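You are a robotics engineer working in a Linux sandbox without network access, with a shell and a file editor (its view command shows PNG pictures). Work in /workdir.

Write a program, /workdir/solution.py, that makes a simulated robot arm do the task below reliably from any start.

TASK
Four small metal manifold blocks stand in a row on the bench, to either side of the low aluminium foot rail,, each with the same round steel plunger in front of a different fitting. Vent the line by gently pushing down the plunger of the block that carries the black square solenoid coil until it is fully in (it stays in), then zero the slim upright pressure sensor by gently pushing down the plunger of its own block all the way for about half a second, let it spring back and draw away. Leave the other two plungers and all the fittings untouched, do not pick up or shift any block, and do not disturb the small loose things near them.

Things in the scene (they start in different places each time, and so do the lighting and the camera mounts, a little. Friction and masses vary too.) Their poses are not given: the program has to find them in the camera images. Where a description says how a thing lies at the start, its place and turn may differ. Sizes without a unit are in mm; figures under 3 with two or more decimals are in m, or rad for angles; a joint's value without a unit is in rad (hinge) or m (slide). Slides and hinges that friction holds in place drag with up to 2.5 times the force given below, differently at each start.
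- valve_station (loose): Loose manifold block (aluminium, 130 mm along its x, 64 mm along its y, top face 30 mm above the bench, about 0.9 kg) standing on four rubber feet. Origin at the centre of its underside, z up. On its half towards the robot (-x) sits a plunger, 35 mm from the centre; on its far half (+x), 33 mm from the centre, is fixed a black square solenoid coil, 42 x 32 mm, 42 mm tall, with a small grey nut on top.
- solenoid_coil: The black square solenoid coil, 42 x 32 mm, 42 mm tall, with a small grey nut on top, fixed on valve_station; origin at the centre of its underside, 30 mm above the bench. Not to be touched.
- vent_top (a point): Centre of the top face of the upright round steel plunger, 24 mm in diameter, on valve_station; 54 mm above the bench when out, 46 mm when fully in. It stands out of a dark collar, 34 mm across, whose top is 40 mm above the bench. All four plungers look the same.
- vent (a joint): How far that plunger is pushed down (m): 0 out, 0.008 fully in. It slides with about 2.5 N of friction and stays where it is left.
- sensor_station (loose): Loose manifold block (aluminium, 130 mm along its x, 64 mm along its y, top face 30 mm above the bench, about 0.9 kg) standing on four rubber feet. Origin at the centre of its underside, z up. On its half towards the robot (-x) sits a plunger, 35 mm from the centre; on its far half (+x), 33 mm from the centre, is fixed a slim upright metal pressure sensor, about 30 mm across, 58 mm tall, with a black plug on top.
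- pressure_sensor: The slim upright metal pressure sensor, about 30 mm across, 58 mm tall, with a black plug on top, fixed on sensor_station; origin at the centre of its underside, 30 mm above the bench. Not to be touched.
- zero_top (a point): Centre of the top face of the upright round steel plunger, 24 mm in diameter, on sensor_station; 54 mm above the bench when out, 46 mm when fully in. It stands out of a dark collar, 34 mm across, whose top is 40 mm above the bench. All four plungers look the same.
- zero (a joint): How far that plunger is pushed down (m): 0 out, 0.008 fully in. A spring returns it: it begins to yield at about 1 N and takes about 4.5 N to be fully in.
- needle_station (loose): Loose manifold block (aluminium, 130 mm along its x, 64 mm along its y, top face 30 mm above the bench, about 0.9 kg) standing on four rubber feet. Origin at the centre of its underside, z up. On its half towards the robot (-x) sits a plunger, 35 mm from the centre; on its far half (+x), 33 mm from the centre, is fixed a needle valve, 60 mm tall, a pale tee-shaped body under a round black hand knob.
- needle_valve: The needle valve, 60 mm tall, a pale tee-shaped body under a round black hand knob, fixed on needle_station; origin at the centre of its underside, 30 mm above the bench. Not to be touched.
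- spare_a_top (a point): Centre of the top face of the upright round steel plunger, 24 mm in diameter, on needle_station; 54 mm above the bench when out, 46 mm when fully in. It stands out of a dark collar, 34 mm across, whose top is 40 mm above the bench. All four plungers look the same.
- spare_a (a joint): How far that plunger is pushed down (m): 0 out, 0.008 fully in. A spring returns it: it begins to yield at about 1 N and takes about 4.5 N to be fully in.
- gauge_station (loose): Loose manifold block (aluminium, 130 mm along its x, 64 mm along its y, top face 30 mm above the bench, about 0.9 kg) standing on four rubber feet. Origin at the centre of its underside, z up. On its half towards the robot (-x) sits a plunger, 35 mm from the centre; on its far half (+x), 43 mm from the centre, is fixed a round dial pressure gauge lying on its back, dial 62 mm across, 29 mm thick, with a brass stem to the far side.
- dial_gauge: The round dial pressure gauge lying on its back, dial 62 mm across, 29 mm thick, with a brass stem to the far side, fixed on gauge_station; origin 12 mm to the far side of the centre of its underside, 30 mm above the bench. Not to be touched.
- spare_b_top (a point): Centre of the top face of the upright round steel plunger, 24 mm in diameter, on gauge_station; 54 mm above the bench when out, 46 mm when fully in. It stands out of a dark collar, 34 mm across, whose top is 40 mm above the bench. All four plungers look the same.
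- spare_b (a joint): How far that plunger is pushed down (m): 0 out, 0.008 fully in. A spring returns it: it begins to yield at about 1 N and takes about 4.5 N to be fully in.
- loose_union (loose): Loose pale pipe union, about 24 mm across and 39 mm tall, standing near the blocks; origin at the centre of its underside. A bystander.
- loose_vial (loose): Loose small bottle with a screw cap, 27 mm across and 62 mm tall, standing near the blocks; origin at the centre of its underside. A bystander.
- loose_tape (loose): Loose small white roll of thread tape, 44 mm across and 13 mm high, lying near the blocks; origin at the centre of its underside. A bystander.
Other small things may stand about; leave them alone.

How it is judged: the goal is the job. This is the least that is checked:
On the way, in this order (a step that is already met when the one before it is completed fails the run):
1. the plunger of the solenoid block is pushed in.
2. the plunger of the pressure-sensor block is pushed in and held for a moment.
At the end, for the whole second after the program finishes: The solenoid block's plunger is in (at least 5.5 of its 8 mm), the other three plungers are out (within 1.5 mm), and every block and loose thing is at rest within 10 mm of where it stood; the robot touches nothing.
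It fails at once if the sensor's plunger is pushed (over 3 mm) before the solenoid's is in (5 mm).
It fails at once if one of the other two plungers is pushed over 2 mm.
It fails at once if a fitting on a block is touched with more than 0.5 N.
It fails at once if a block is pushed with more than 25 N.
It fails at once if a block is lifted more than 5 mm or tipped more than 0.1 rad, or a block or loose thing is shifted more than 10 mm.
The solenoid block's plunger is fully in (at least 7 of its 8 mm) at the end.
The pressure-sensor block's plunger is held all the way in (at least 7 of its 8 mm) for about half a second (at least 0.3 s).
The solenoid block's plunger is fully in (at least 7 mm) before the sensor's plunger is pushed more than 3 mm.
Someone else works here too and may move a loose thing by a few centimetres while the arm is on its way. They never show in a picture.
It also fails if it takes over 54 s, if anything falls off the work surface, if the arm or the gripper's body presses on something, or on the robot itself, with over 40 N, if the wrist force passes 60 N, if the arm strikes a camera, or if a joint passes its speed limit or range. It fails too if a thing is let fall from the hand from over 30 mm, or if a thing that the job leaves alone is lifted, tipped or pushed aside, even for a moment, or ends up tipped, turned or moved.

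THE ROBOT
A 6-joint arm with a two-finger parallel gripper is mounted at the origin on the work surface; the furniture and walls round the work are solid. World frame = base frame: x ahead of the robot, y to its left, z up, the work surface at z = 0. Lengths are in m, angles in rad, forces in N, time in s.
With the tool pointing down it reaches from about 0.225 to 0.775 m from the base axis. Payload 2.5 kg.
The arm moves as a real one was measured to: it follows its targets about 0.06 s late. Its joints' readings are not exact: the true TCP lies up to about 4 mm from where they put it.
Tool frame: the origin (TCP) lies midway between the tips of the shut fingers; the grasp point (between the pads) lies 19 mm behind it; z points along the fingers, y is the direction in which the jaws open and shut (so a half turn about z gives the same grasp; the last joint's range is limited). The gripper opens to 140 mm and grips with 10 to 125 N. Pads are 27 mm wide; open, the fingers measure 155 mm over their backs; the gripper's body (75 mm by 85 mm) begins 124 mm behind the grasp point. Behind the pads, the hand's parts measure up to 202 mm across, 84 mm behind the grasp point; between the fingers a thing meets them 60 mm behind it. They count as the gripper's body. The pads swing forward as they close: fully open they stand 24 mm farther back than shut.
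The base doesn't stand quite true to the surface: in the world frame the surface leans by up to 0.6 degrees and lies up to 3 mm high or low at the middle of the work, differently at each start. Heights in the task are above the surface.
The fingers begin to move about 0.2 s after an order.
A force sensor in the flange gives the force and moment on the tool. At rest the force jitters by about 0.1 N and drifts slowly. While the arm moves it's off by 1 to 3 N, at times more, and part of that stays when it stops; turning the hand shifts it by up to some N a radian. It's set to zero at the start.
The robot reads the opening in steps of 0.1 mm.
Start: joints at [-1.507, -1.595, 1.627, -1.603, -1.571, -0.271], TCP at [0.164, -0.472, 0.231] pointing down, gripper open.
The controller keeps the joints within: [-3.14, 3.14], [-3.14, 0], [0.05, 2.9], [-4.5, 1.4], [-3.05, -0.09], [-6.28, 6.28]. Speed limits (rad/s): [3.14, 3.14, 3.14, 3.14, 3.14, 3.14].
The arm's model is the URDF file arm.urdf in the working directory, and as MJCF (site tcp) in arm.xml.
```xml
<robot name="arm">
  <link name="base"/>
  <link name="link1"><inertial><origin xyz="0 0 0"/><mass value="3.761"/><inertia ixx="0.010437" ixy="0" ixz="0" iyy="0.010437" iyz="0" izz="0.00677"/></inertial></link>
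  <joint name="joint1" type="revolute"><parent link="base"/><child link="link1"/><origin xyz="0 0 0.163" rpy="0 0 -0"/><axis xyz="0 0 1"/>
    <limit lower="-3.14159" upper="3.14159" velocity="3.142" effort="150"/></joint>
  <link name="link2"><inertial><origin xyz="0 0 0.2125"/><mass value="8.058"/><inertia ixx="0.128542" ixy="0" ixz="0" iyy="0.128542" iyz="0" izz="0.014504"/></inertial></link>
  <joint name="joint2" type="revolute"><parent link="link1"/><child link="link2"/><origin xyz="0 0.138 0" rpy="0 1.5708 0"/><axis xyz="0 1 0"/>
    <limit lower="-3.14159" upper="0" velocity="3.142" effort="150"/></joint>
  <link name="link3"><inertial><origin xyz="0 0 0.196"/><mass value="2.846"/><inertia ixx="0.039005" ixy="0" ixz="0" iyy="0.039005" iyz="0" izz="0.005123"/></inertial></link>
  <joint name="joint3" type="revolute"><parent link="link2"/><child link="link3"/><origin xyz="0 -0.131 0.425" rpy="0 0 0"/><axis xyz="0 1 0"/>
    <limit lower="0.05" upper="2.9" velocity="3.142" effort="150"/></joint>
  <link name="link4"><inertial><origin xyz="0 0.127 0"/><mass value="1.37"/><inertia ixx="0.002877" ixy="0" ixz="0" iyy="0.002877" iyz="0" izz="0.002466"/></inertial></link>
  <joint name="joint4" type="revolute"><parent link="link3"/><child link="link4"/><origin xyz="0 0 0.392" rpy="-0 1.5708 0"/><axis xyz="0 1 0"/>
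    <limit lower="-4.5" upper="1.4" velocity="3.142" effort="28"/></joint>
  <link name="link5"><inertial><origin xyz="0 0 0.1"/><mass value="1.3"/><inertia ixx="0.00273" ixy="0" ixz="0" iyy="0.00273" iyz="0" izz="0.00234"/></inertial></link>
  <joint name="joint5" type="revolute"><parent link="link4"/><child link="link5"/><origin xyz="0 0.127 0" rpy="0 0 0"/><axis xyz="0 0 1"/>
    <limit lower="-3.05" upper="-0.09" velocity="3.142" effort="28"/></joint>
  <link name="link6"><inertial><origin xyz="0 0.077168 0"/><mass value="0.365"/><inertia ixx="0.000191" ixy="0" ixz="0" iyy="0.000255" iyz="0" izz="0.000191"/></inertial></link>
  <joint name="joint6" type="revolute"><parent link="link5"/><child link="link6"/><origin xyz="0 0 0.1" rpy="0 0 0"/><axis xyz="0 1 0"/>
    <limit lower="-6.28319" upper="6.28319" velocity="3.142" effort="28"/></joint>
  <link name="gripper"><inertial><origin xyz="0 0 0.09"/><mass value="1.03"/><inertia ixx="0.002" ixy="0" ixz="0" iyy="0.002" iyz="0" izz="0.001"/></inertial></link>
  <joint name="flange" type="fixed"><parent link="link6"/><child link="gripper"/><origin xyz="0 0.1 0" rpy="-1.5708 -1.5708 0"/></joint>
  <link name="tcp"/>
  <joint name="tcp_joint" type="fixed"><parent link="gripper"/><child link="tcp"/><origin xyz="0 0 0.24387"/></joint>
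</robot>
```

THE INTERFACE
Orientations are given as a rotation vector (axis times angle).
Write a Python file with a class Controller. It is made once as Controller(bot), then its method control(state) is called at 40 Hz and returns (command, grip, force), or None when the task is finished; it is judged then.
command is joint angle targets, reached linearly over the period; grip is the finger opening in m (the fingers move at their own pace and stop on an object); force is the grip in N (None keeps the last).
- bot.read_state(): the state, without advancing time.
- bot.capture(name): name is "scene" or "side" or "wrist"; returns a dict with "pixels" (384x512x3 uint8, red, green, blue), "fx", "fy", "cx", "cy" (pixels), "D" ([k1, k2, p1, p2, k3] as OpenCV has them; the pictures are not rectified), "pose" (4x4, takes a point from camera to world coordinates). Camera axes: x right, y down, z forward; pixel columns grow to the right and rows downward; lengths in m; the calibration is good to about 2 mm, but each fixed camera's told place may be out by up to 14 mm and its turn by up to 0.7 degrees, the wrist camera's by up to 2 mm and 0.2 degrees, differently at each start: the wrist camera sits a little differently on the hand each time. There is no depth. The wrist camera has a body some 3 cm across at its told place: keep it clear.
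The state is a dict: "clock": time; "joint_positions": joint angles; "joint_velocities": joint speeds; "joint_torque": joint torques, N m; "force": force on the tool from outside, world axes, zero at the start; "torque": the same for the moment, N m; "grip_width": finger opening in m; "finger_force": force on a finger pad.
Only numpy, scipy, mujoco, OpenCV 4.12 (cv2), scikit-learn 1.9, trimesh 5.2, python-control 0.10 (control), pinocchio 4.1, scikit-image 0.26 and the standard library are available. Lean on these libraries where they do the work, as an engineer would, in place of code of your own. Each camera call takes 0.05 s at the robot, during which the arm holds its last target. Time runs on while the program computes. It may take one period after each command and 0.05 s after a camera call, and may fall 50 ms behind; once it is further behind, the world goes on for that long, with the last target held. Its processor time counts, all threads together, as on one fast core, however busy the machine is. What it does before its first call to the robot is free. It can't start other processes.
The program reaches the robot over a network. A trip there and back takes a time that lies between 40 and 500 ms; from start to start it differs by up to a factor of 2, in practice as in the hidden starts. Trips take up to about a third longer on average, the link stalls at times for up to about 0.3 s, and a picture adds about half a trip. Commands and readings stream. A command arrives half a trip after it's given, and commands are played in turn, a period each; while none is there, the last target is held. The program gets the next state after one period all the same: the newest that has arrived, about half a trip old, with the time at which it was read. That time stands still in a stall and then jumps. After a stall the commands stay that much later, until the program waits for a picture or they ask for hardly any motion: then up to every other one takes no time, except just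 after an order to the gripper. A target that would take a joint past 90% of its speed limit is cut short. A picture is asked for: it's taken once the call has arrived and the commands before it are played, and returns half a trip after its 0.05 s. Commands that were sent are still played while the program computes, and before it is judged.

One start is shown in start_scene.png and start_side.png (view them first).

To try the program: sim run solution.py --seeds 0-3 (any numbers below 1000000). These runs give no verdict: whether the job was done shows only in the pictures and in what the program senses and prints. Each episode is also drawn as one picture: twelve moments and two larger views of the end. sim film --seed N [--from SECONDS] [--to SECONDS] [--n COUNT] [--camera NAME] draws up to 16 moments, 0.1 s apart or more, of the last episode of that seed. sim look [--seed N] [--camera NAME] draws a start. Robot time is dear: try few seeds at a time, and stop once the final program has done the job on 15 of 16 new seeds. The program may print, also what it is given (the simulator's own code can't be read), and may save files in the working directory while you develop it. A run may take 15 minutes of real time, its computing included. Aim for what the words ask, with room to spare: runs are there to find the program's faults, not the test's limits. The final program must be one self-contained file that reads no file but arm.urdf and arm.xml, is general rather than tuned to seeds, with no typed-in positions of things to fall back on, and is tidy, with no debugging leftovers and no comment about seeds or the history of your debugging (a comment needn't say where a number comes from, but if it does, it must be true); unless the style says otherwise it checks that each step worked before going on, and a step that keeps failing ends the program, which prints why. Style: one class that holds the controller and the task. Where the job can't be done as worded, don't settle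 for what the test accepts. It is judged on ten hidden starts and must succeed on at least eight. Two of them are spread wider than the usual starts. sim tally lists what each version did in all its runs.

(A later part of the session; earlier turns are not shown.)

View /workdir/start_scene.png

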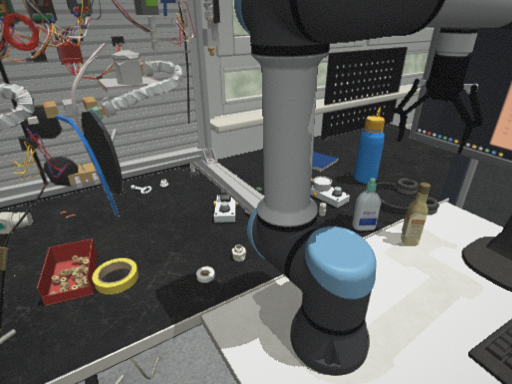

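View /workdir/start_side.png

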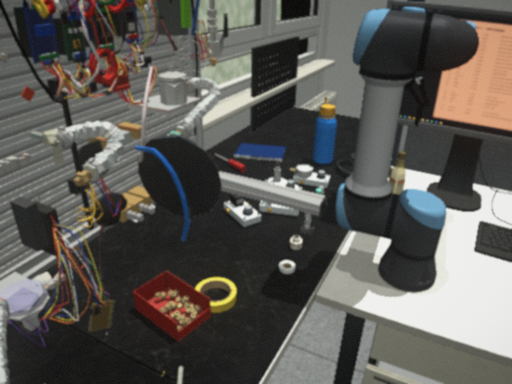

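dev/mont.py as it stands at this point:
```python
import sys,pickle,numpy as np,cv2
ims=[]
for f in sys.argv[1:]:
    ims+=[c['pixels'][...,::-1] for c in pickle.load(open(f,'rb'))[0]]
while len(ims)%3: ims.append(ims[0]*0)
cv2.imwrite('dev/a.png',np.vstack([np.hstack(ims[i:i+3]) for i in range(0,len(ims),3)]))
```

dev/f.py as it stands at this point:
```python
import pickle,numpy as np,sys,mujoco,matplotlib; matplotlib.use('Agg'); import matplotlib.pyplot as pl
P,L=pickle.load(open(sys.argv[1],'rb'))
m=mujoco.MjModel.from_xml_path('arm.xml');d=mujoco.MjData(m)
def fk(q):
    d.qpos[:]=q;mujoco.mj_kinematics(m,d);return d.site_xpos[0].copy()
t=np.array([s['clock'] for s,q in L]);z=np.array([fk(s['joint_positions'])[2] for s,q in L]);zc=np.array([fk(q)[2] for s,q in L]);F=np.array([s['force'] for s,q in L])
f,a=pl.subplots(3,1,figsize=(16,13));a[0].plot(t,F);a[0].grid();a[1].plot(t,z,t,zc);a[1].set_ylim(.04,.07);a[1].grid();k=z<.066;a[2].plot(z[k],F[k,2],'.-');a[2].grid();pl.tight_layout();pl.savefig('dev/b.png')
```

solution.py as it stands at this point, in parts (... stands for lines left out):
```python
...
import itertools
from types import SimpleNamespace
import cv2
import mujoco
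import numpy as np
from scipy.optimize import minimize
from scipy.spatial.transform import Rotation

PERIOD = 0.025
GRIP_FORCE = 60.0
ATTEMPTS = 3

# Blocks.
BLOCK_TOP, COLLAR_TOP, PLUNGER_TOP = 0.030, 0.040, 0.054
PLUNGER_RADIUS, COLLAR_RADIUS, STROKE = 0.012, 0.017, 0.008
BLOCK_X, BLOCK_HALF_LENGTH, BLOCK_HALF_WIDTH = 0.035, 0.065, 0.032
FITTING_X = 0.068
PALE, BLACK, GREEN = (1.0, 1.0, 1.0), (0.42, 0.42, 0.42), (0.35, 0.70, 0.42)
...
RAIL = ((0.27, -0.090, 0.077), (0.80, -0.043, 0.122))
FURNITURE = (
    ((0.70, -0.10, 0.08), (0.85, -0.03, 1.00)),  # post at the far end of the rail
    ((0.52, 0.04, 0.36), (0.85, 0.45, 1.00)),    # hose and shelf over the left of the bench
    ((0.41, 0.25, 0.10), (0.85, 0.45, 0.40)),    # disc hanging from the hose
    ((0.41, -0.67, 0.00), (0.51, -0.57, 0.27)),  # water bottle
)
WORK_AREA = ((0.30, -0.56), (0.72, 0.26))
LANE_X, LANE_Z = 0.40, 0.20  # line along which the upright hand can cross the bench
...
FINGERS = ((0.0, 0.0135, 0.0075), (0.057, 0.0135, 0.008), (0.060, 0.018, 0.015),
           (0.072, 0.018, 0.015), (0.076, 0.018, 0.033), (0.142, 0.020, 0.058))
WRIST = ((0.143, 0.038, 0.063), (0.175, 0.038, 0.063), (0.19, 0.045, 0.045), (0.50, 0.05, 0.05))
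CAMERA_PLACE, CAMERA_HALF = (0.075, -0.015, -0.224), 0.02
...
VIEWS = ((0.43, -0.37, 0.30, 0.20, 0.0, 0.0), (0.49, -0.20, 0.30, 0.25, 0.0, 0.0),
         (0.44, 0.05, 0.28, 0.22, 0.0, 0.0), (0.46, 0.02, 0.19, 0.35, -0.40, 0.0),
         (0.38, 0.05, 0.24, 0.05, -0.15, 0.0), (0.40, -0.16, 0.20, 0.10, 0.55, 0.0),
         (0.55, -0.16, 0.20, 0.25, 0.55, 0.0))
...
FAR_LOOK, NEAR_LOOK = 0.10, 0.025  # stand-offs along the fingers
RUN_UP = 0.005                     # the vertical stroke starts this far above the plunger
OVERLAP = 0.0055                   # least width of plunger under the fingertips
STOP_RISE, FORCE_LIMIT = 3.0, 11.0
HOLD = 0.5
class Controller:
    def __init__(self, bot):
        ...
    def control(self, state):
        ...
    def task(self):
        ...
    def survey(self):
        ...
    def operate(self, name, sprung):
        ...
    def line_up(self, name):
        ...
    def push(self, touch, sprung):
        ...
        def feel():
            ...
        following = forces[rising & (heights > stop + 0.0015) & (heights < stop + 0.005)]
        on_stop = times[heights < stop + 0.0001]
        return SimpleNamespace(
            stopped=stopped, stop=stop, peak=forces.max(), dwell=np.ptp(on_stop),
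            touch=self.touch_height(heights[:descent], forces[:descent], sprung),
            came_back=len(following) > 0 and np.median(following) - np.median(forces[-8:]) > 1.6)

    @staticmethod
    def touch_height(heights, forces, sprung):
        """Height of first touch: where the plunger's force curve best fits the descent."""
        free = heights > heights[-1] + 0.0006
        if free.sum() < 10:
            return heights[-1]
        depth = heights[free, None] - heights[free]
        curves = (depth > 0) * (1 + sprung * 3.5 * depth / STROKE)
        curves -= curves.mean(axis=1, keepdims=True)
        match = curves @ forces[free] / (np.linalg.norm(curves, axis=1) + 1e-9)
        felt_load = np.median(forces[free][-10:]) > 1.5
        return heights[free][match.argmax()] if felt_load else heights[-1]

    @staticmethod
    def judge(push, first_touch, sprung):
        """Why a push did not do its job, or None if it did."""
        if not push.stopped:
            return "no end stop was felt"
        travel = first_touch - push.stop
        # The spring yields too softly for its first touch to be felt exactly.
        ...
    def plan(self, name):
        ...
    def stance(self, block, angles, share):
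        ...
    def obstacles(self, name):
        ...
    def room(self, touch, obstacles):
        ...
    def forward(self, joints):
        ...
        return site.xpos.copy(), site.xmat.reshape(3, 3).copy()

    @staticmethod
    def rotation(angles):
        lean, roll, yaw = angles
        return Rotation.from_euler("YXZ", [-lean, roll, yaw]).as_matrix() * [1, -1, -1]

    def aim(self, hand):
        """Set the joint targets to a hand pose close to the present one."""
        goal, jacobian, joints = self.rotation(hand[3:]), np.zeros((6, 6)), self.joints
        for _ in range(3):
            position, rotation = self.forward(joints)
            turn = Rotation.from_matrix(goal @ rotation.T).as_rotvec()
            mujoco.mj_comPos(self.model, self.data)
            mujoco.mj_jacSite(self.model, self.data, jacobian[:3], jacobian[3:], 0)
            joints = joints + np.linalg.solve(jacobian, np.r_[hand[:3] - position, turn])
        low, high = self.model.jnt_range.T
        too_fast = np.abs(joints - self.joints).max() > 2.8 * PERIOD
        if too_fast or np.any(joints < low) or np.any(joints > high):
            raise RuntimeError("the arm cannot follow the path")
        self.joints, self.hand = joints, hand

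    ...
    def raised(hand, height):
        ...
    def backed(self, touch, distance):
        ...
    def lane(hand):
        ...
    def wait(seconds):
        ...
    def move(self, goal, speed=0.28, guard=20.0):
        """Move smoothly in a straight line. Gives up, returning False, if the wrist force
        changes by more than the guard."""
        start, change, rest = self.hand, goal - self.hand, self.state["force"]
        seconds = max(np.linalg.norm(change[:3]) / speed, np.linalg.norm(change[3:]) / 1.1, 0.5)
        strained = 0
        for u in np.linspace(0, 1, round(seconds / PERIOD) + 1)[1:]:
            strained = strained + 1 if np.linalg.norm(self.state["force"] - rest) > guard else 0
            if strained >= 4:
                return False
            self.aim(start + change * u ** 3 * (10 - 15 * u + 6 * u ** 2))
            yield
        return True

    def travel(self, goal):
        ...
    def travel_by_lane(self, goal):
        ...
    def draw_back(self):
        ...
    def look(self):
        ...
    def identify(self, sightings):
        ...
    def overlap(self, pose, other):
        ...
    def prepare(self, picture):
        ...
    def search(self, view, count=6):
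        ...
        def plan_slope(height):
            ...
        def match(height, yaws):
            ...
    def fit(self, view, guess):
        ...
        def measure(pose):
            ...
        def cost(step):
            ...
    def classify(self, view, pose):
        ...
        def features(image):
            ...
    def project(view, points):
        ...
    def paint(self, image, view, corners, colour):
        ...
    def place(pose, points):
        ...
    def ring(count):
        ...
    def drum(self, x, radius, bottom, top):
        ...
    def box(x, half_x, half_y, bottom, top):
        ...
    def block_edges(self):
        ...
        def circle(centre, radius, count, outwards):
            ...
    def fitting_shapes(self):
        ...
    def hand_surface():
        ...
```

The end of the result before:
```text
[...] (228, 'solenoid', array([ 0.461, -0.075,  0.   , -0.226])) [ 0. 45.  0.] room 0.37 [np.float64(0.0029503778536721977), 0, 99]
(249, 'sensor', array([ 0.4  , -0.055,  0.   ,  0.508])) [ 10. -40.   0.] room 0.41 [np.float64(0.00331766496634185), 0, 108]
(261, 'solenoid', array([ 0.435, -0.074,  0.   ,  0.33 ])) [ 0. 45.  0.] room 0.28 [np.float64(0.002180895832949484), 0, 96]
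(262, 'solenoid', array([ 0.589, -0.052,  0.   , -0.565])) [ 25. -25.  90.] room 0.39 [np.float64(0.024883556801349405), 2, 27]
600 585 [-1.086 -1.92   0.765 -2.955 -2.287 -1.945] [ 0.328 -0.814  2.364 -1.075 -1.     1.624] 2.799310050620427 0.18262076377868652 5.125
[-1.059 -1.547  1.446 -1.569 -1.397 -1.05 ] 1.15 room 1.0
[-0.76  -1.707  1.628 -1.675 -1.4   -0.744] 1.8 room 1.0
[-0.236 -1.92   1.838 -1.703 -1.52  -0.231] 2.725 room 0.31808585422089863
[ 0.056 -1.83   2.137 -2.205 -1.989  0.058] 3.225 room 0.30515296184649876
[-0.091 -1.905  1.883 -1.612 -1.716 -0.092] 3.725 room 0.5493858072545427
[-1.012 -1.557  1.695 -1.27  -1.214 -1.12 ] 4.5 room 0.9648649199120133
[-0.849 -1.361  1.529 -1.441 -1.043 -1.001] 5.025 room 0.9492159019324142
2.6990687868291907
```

```bash
cd /workdir; python - <<'E'
s=open('solution.py').read()
a=s.index('    def aim(self, hand):');b=s.index('    @staticmethod\n    def raised')
s=s[:a]+'''    def inverse(self, hand, joints):
        """Joint angles for a hand pose, starting from those of a pose nearby."""
        goal, jacobian = self.rotation(hand[3:]), np.zeros((6, 6))
        for _ in range(4):
            position, rotation = self.forward(joints)
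            turn = Rotation.from_matrix(goal @ rotation.T).as_rotvec()
            mujoco.mj_comPos(self.model, self.data)
            mujoco.mj_jacSite(self.model, self.data, jacobian[:3], jacobian[3:], 0)
            joints = joints + np.linalg.solve(jacobian, np.r_[hand[:3] - position, turn])
        low, high = self.model.jnt_range.T
        if np.any(joints < low) or np.any(joints > high):
            raise RuntimeError("the path is out of the arm's range")
        return joints

    def aim(self, hand):
        self.joints, self.hand = self.inverse(hand, self.joints), hand

'''+s[b:]
s=s.replace('''        seconds = max(np.linalg.norm(change[:3]) / speed, np.linalg.norm(change[3:]) / 1.1, 0.5)
''','''        path = [self.joints]
        for u in np.linspace(0.1, 1, 10):
            path.append(self.inverse(start + change * u, path[-1]))
        sweep = 10 * np.abs(np.diff(path, axis=0)).max()
        seconds = max(np.linalg.norm(change[:3]) / speed, sweep / JOINT_SPEED, 0.6)
''')
s=s.replace("GRIP_FORCE = 60.0\n","GRIP_FORCE = 60.0\nJOINT_SPEED = 1.0  # mean over a move; the peak is just under twice that\n")
open('solution.py','w').write(s)
E
OMP_NUM_THREADS=1 python dev/mc.py | grep -v -e NOWAY -e '^(' 
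cat > dev/mk.sh <<'E'
cat solution.py - > dev/w.py <<'X'

import pickle,time as _t
np.set_printoptions(precision=4,suppress=True,linewidth=150)
_C=Controller
class Controller(_C):
    def __init__(s,bot):
        s.pics=[];s.log=[];s.fn='dev/data/r_%d.pkl'%(_t.time()*1000%1e9);super().__init__(bot)
    def prepare(s,p):
        s.pics.append(dict(p,q=s.joints.copy(),blocks=dict(s.blocks)));return super().prepare(p)
    def look(s):
        r=yield from super().look()
        print('%.1f look'%s.state['clock'],*['| %s %s v%.2f a%.2f c%.2f'%(x.name,x.pose,x.visible,x.agreement,x.certainty) for x in r]);return r
    def push(s,t,sp):
        r=yield from super().push(t,sp);print('%.1f push'%s.state['clock'],t[:3],np.degrees(t[3:]),{k:round(float(v),4) for k,v in vars(r).items()});return r
    def control(s,st):
        r=super().control(st);s.log.append((st,s.joints.copy()))
        if r is None: pickle.dump((s.pics,s.log),open(s.fn,'wb'))
        return r
X
for s in "$@"; do sim run dev/w.py --seeds $s; mv dev/data/r_* dev/data/run$s.pkl; done
E
bash dev/mk.sh 11 23; python dev/mont.py dev/data/run11.pkl dev/data/run23.pkl; python dev/f.py dev/data/run23.pkl
```

View /workdir/dev/a.png

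View /workdir/dev/b.png

```text
600 585 [-1.086 -1.92   0.765 -3.281 -2.287 -1.945] [ 0.328 -0.814  2.401 -1.075 -1.     1.63 ] 1.8938023719089792 0.21148014068603516 6.425
[-1.059 -1.547  1.446 -1.569 -1.397 -1.05 ] 1.05 room 1.0
[-0.76  -1.707  1.628 -1.675 -1.4   -0.744] 1.7 room 1.0
[-0.236 -1.92   1.838 -1.703 -1.52  -0.231] 2.625 room 0.31808585422089863
[ 0.056 -1.83   2.137 -2.205 -1.989  0.058] 3.225 room 0.30515296184649876
[-0.091 -1.905  1.883 -1.612 -1.716 -0.092] 3.875 room 0.5493858072545427
[-1.012 -1.557  1.695 -1.27  -1.214 -1.12 ] 5.15 room 0.9648649199120133
[-0.849 -1.361  1.529 -1.441 -1.043 -1.001] 5.75 room 0.9492159019324142
1.7083471301697983
seed 11: ran (37.62 s, 2.34 s of it while the program computed)
  peaks (forces smoothed over 0.04 s; joint_speed as a share of its limit): {'wrist_N': 10.89, 'joint_speed': 0.43}
  printed:
    1.5 look | sensor [ 0.4666 -0.4545 -0.0003  0.0891] v1.00 a0.84 c0.42 | needle [ 0.4709 -0.1778 -0.0026 -0.0602] v1.00 a0.72 c0.41 | solenoid [ 0.5161 -0.0884 -0.0015 -0.0746] v0.75 a0.70 c0.37
    2.6 look | sensor [ 0.4659 -0.4528 -0.0002  0.0833] v1.00 a0.72 c0.31 | gauge [ 0.5853  0.1164 -0.0022  0.3503] v0.98 a0.59 c0.99 | needle [ 0.4699 -0.1759 -0.001  -0.0637] v0.60 a0.87 c0.52 | solenoid [ 0.516  -0.0853 -0.0024 -0.082 ] v0.49 a0.86 c0.27
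    4.2 look | needle [ 0.4685 -0.1739 -0.0009 -0.0759] v1.00 a0.68 c0.33 | gauge [0.583  0.1188 0.0007 0.3521] v1.00 a0.68 c0.77
    6.7 look | gauge [ 0.5842  0.1182 -0.0045  0.3448] v1.00 a0.53 c0.75 | needle [ 0.4699 -0.1755 -0.0035 -0.0565] v0.53 a0.84 c0.56 | solenoid [ 0.5149 -0.0845 -0.0055 -0.0751] v0.45 a0.84 c0.39
    8.1 look | gauge [ 0.5842  0.1188 -0.0043  0.3507] v0.93 a0.51 c0.87 | needle [ 0.4698 -0.1739 -0.0011 -0.0734] v0.37 a0.81 c0.58 | solenoid [ 0.5147 -0.0848 -0.0063 -0.0673] v0.33 a0.82 c0.38
    14.1 push [ 0.5149 -0.098   0.0477] [ 0. 20.  0.] {'stopped': 1.0, 'stop': 0.0424, 'peak': 10.7853, 'dwell': 0.4583, 'touch': 0.0509, 'came_back': 0.0}
    solenoid: pushed in 8.5 mm, at most 10.8 N, 0.46 s on the end stop
    17.6 look | sensor [ 0.4678 -0.4541 -0.0011  0.0908] v0.94 a0.86 c0.33 | needle [ 0.4714 -0.1774 -0.0038 -0.0547] v0.36 a0.70 c0.03
    18.9 look | sensor [ 0.4679 -0.4537 -0.0029  0.09  ] v0.72 a0.86 c0.37
    26.0 push [ 0.4678 -0.4541  0.0529] [0. 0. 0.] {'stopped': 1.0, 'stop': 0.0461, 'peak': 8.5182, 'dwell': 0.5167, 'touch': 0.0544, 'came_back': 0.0}
    sensor: the plunger did not spring back
    27.9 look | sensor [ 0.4678 -0.4542 -0.0022  0.0931] v0.90 a0.88 c0.35 | None [ 0.4713 -0.1777 -0.0032 -0.0552] v0.36 a0.70 c0.00
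    29.3 look | sensor [ 0.4678 -0.4537 -0.0008  0.091 ] v0.70 a0.86 c0.35
    35.6 push [ 0.4678 -0.4542  0.0518] [0. 0. 0.] {'stopped': 1.0, 'stop': 0.0461, 'peak': 8.6603, 'dwell': 0.525, 'touch': 0.0545, 'came_back': 1.0}
    sensor: pushed in 8.4 mm, at most 8.7 N, 0.53 s on the end stop
    Done: line vented, sensor zeroed.
seed 11 drawn, picture: /workdir/pics/film_12_11.png
1 run
seed 23: ran (33.7 s, 2.1 s of it while the program computed)
  peaks (forces smoothed over 0.04 s; joint_speed as a share of its limit): {'wrist_N': 12.06, 'joint_speed': 0.58}
  printed:
    1.6 look | needle [ 0.4654 -0.3869  0.0059 -0.3861] v0.98 a0.88 c0.45 | gauge [ 0.5424 -0.2763  0.0043 -0.3129] v1.00 a0.73 c0.72 | solenoid [ 0.6389 -0.0759 -0.0026 -0.3767] v0.38 a0.81 c0.02
    2.9 look | gauge [ 0.5411 -0.2742  0.0076 -0.3116] v1.00 a0.78 c0.53 | sensor [0.5416 0.0935 0.0013 0.3045] v1.00 a0.68 c0.28 | needle [ 0.4644 -0.3869  0.0034 -0.3825] v0.93 a0.70 c0.33 | solenoid [ 0.6379 -0.0774  0.0024 -0.3806] v0.45 a0.80 c0.43
    4.4 look | sensor [0.5393 0.0935 0.0052 0.3072] v1.00 a0.83 c0.32 | None [ 0.5414 -0.2782 -0.001  -0.287 ] v0.20 a0.84 c0.00
    7.8 look | sensor [ 0.5384  0.0965 -0.0002  0.3222] v0.65 a0.58 c0.13 | solenoid [ 0.6349 -0.0745 -0.0006 -0.3552] v0.59 a0.61 c0.50
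    9.2 look | solenoid [ 0.6352 -0.0745  0.     -0.3609] v0.51 a0.58 c0.48 | sensor [0.5388 0.0951 0.0011 0.3226] v0.33 a0.57 c0.12
    14.7 push [ 0.6349 -0.0863  0.0534] [ 0. 45.  0.] {'stopped': 1.0, 'stop': 0.0488, 'peak': 11.9987, 'dwell': 0.475, 'touch': 0.0575, 'came_back': 0.0}
    solenoid: pushed in 8.6 mm, at most 12.0 N, 0.48 s on the end stop
    20.4 look | sensor [0.54   0.0973 0.0062 0.3116] v0.90 a0.77 c0.33
    21.7 look | sensor [0.5399 0.0967 0.0061 0.3096] v0.66 a0.74 c0.24
    31.7 push [0.54   0.0973 0.0622] [ 15.   0. -90.] {'stopped': 1.0, 'stop': 0.0513, 'peak': 8.9673, 'dwell': 0.475, 'touch': 0.0597, 'came_back': 1.0}
    sensor: pushed in 8.5 mm, at most 9.0 N, 0.47 s on the end stop
    Done: line vented, sensor zeroed.
seed 23 drawn, picture: /workdir/pics/film_13_23.png
1 run
```

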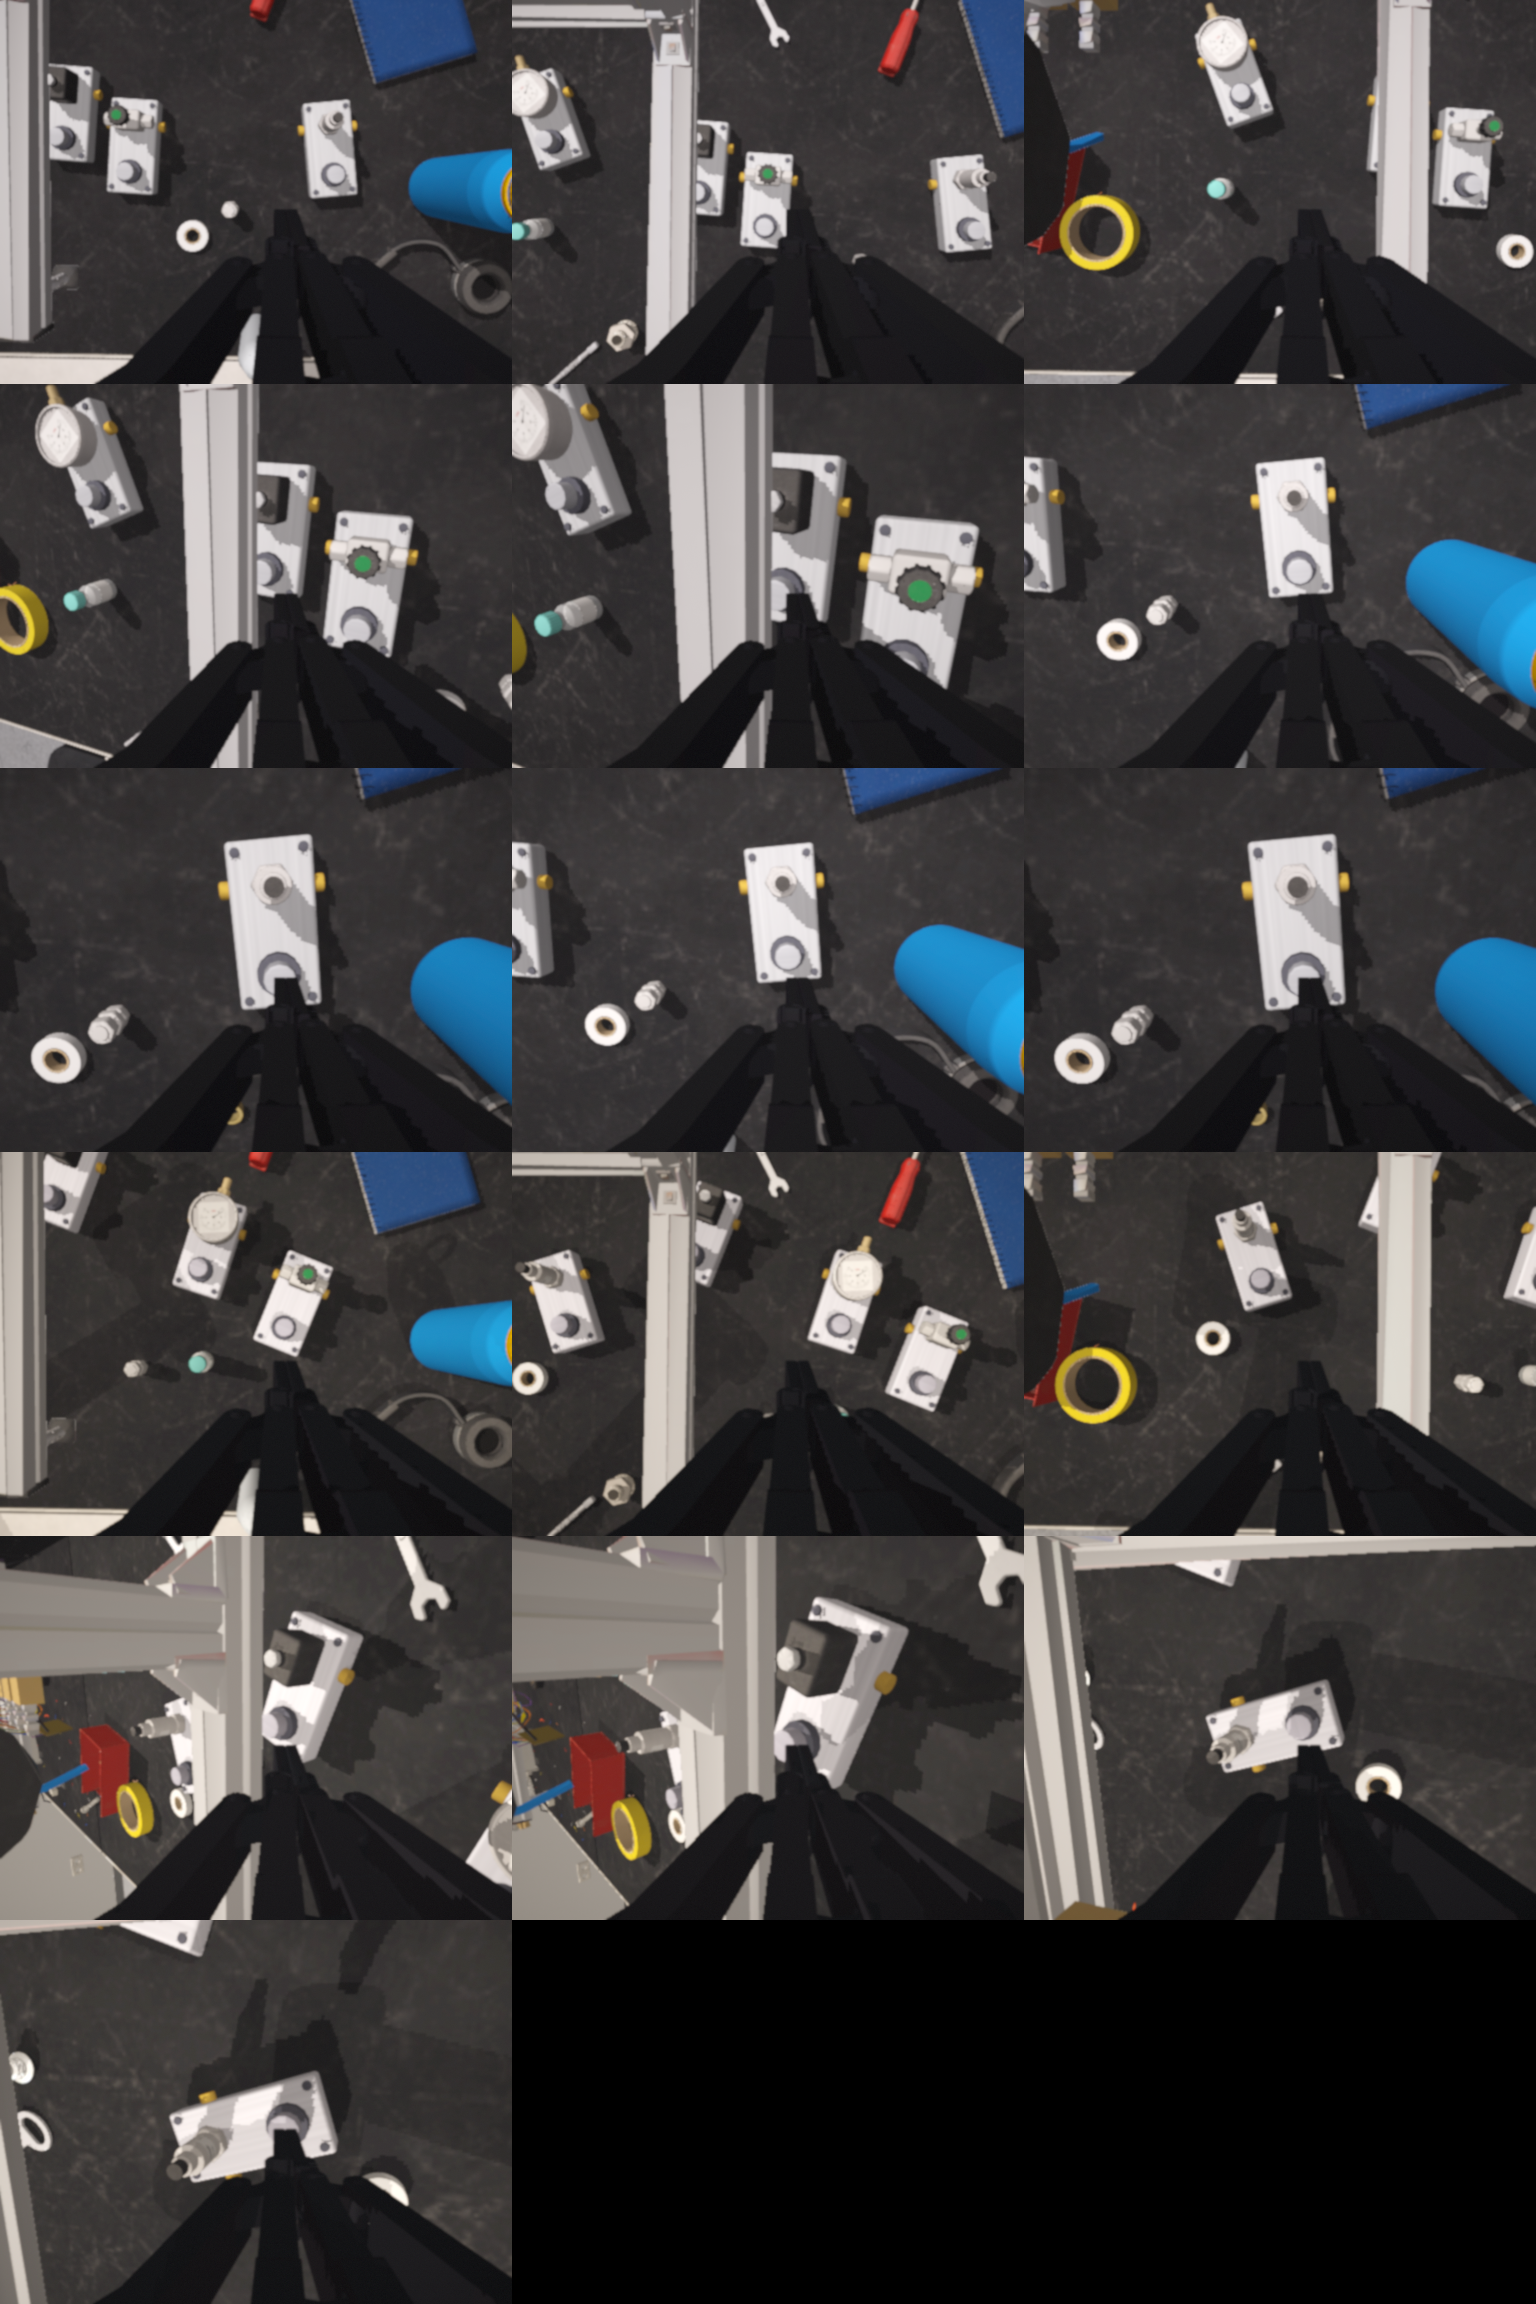

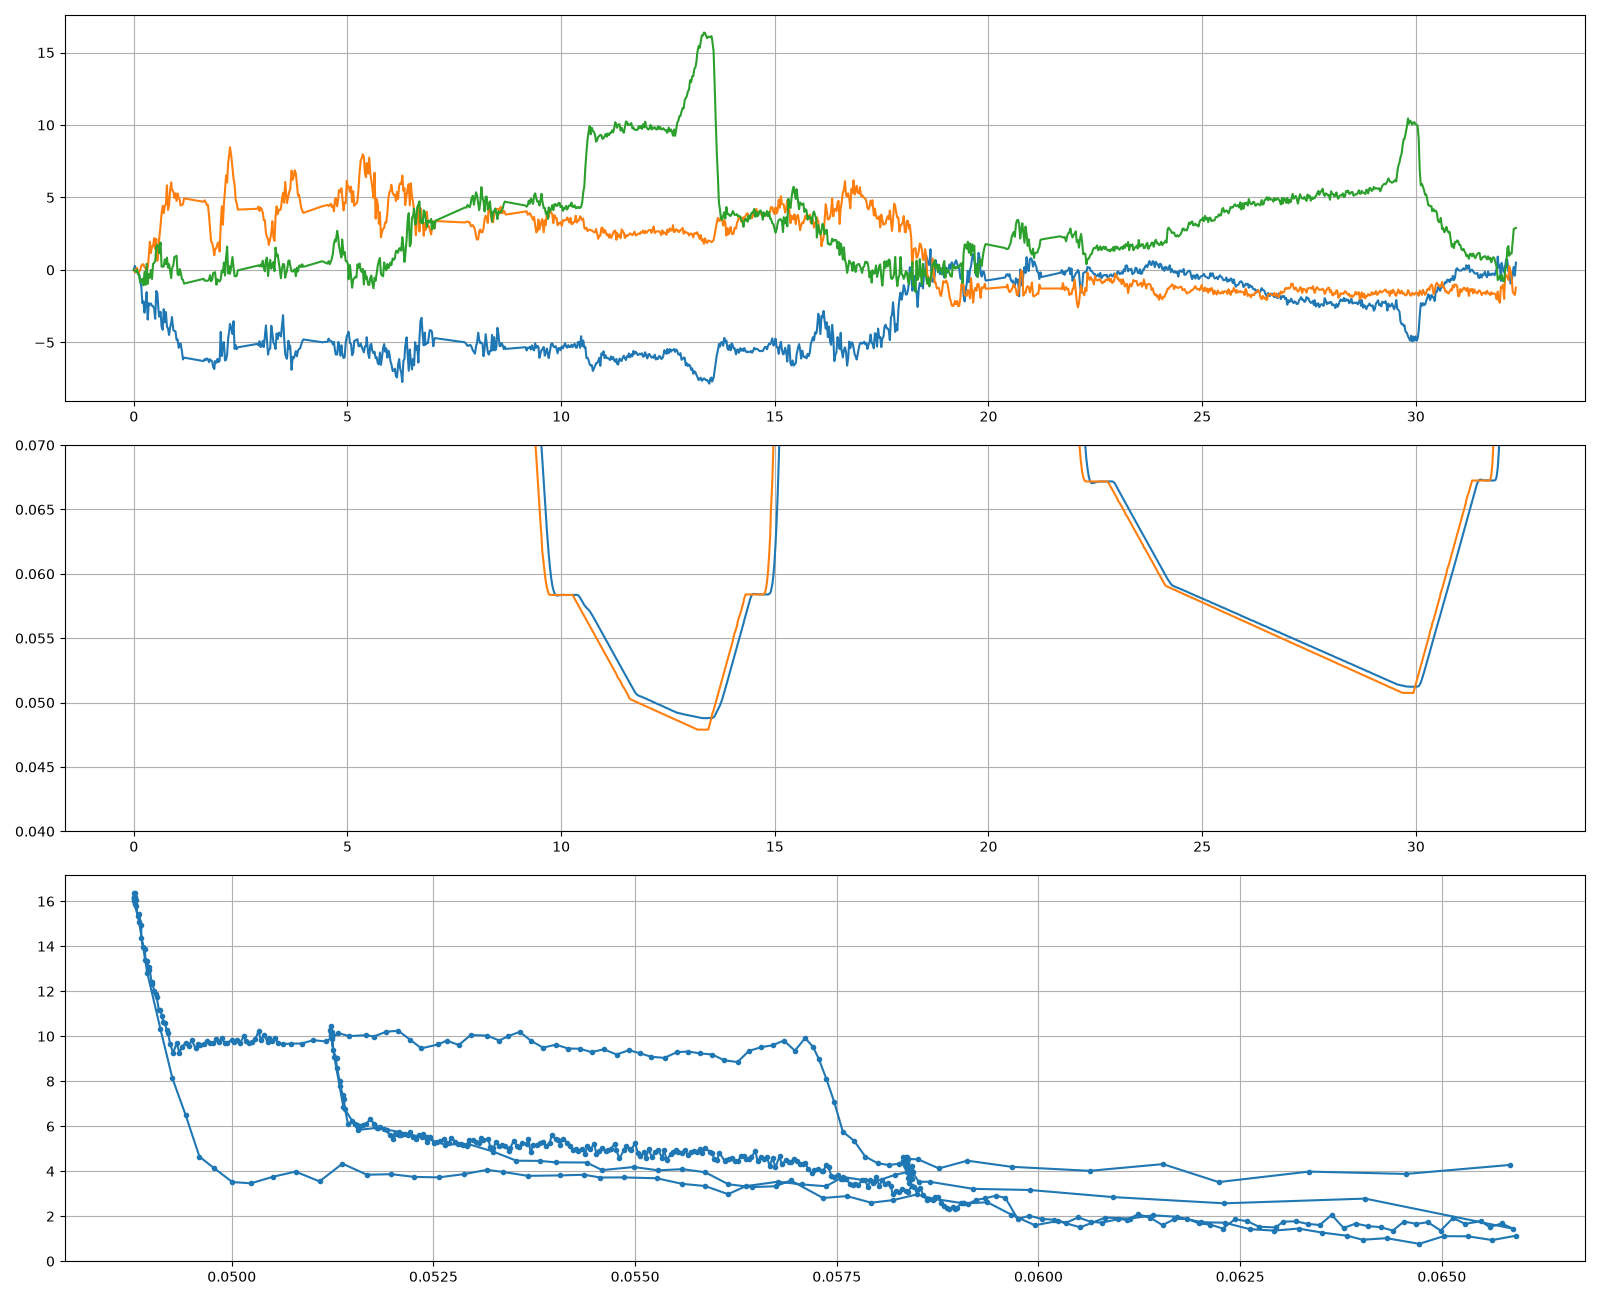

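```bash
cd /workdir; python dev/f.py dev/data/run11.pkl
```

View /workdir/dev/b.png

View /workdir/pics/film_13_23.png

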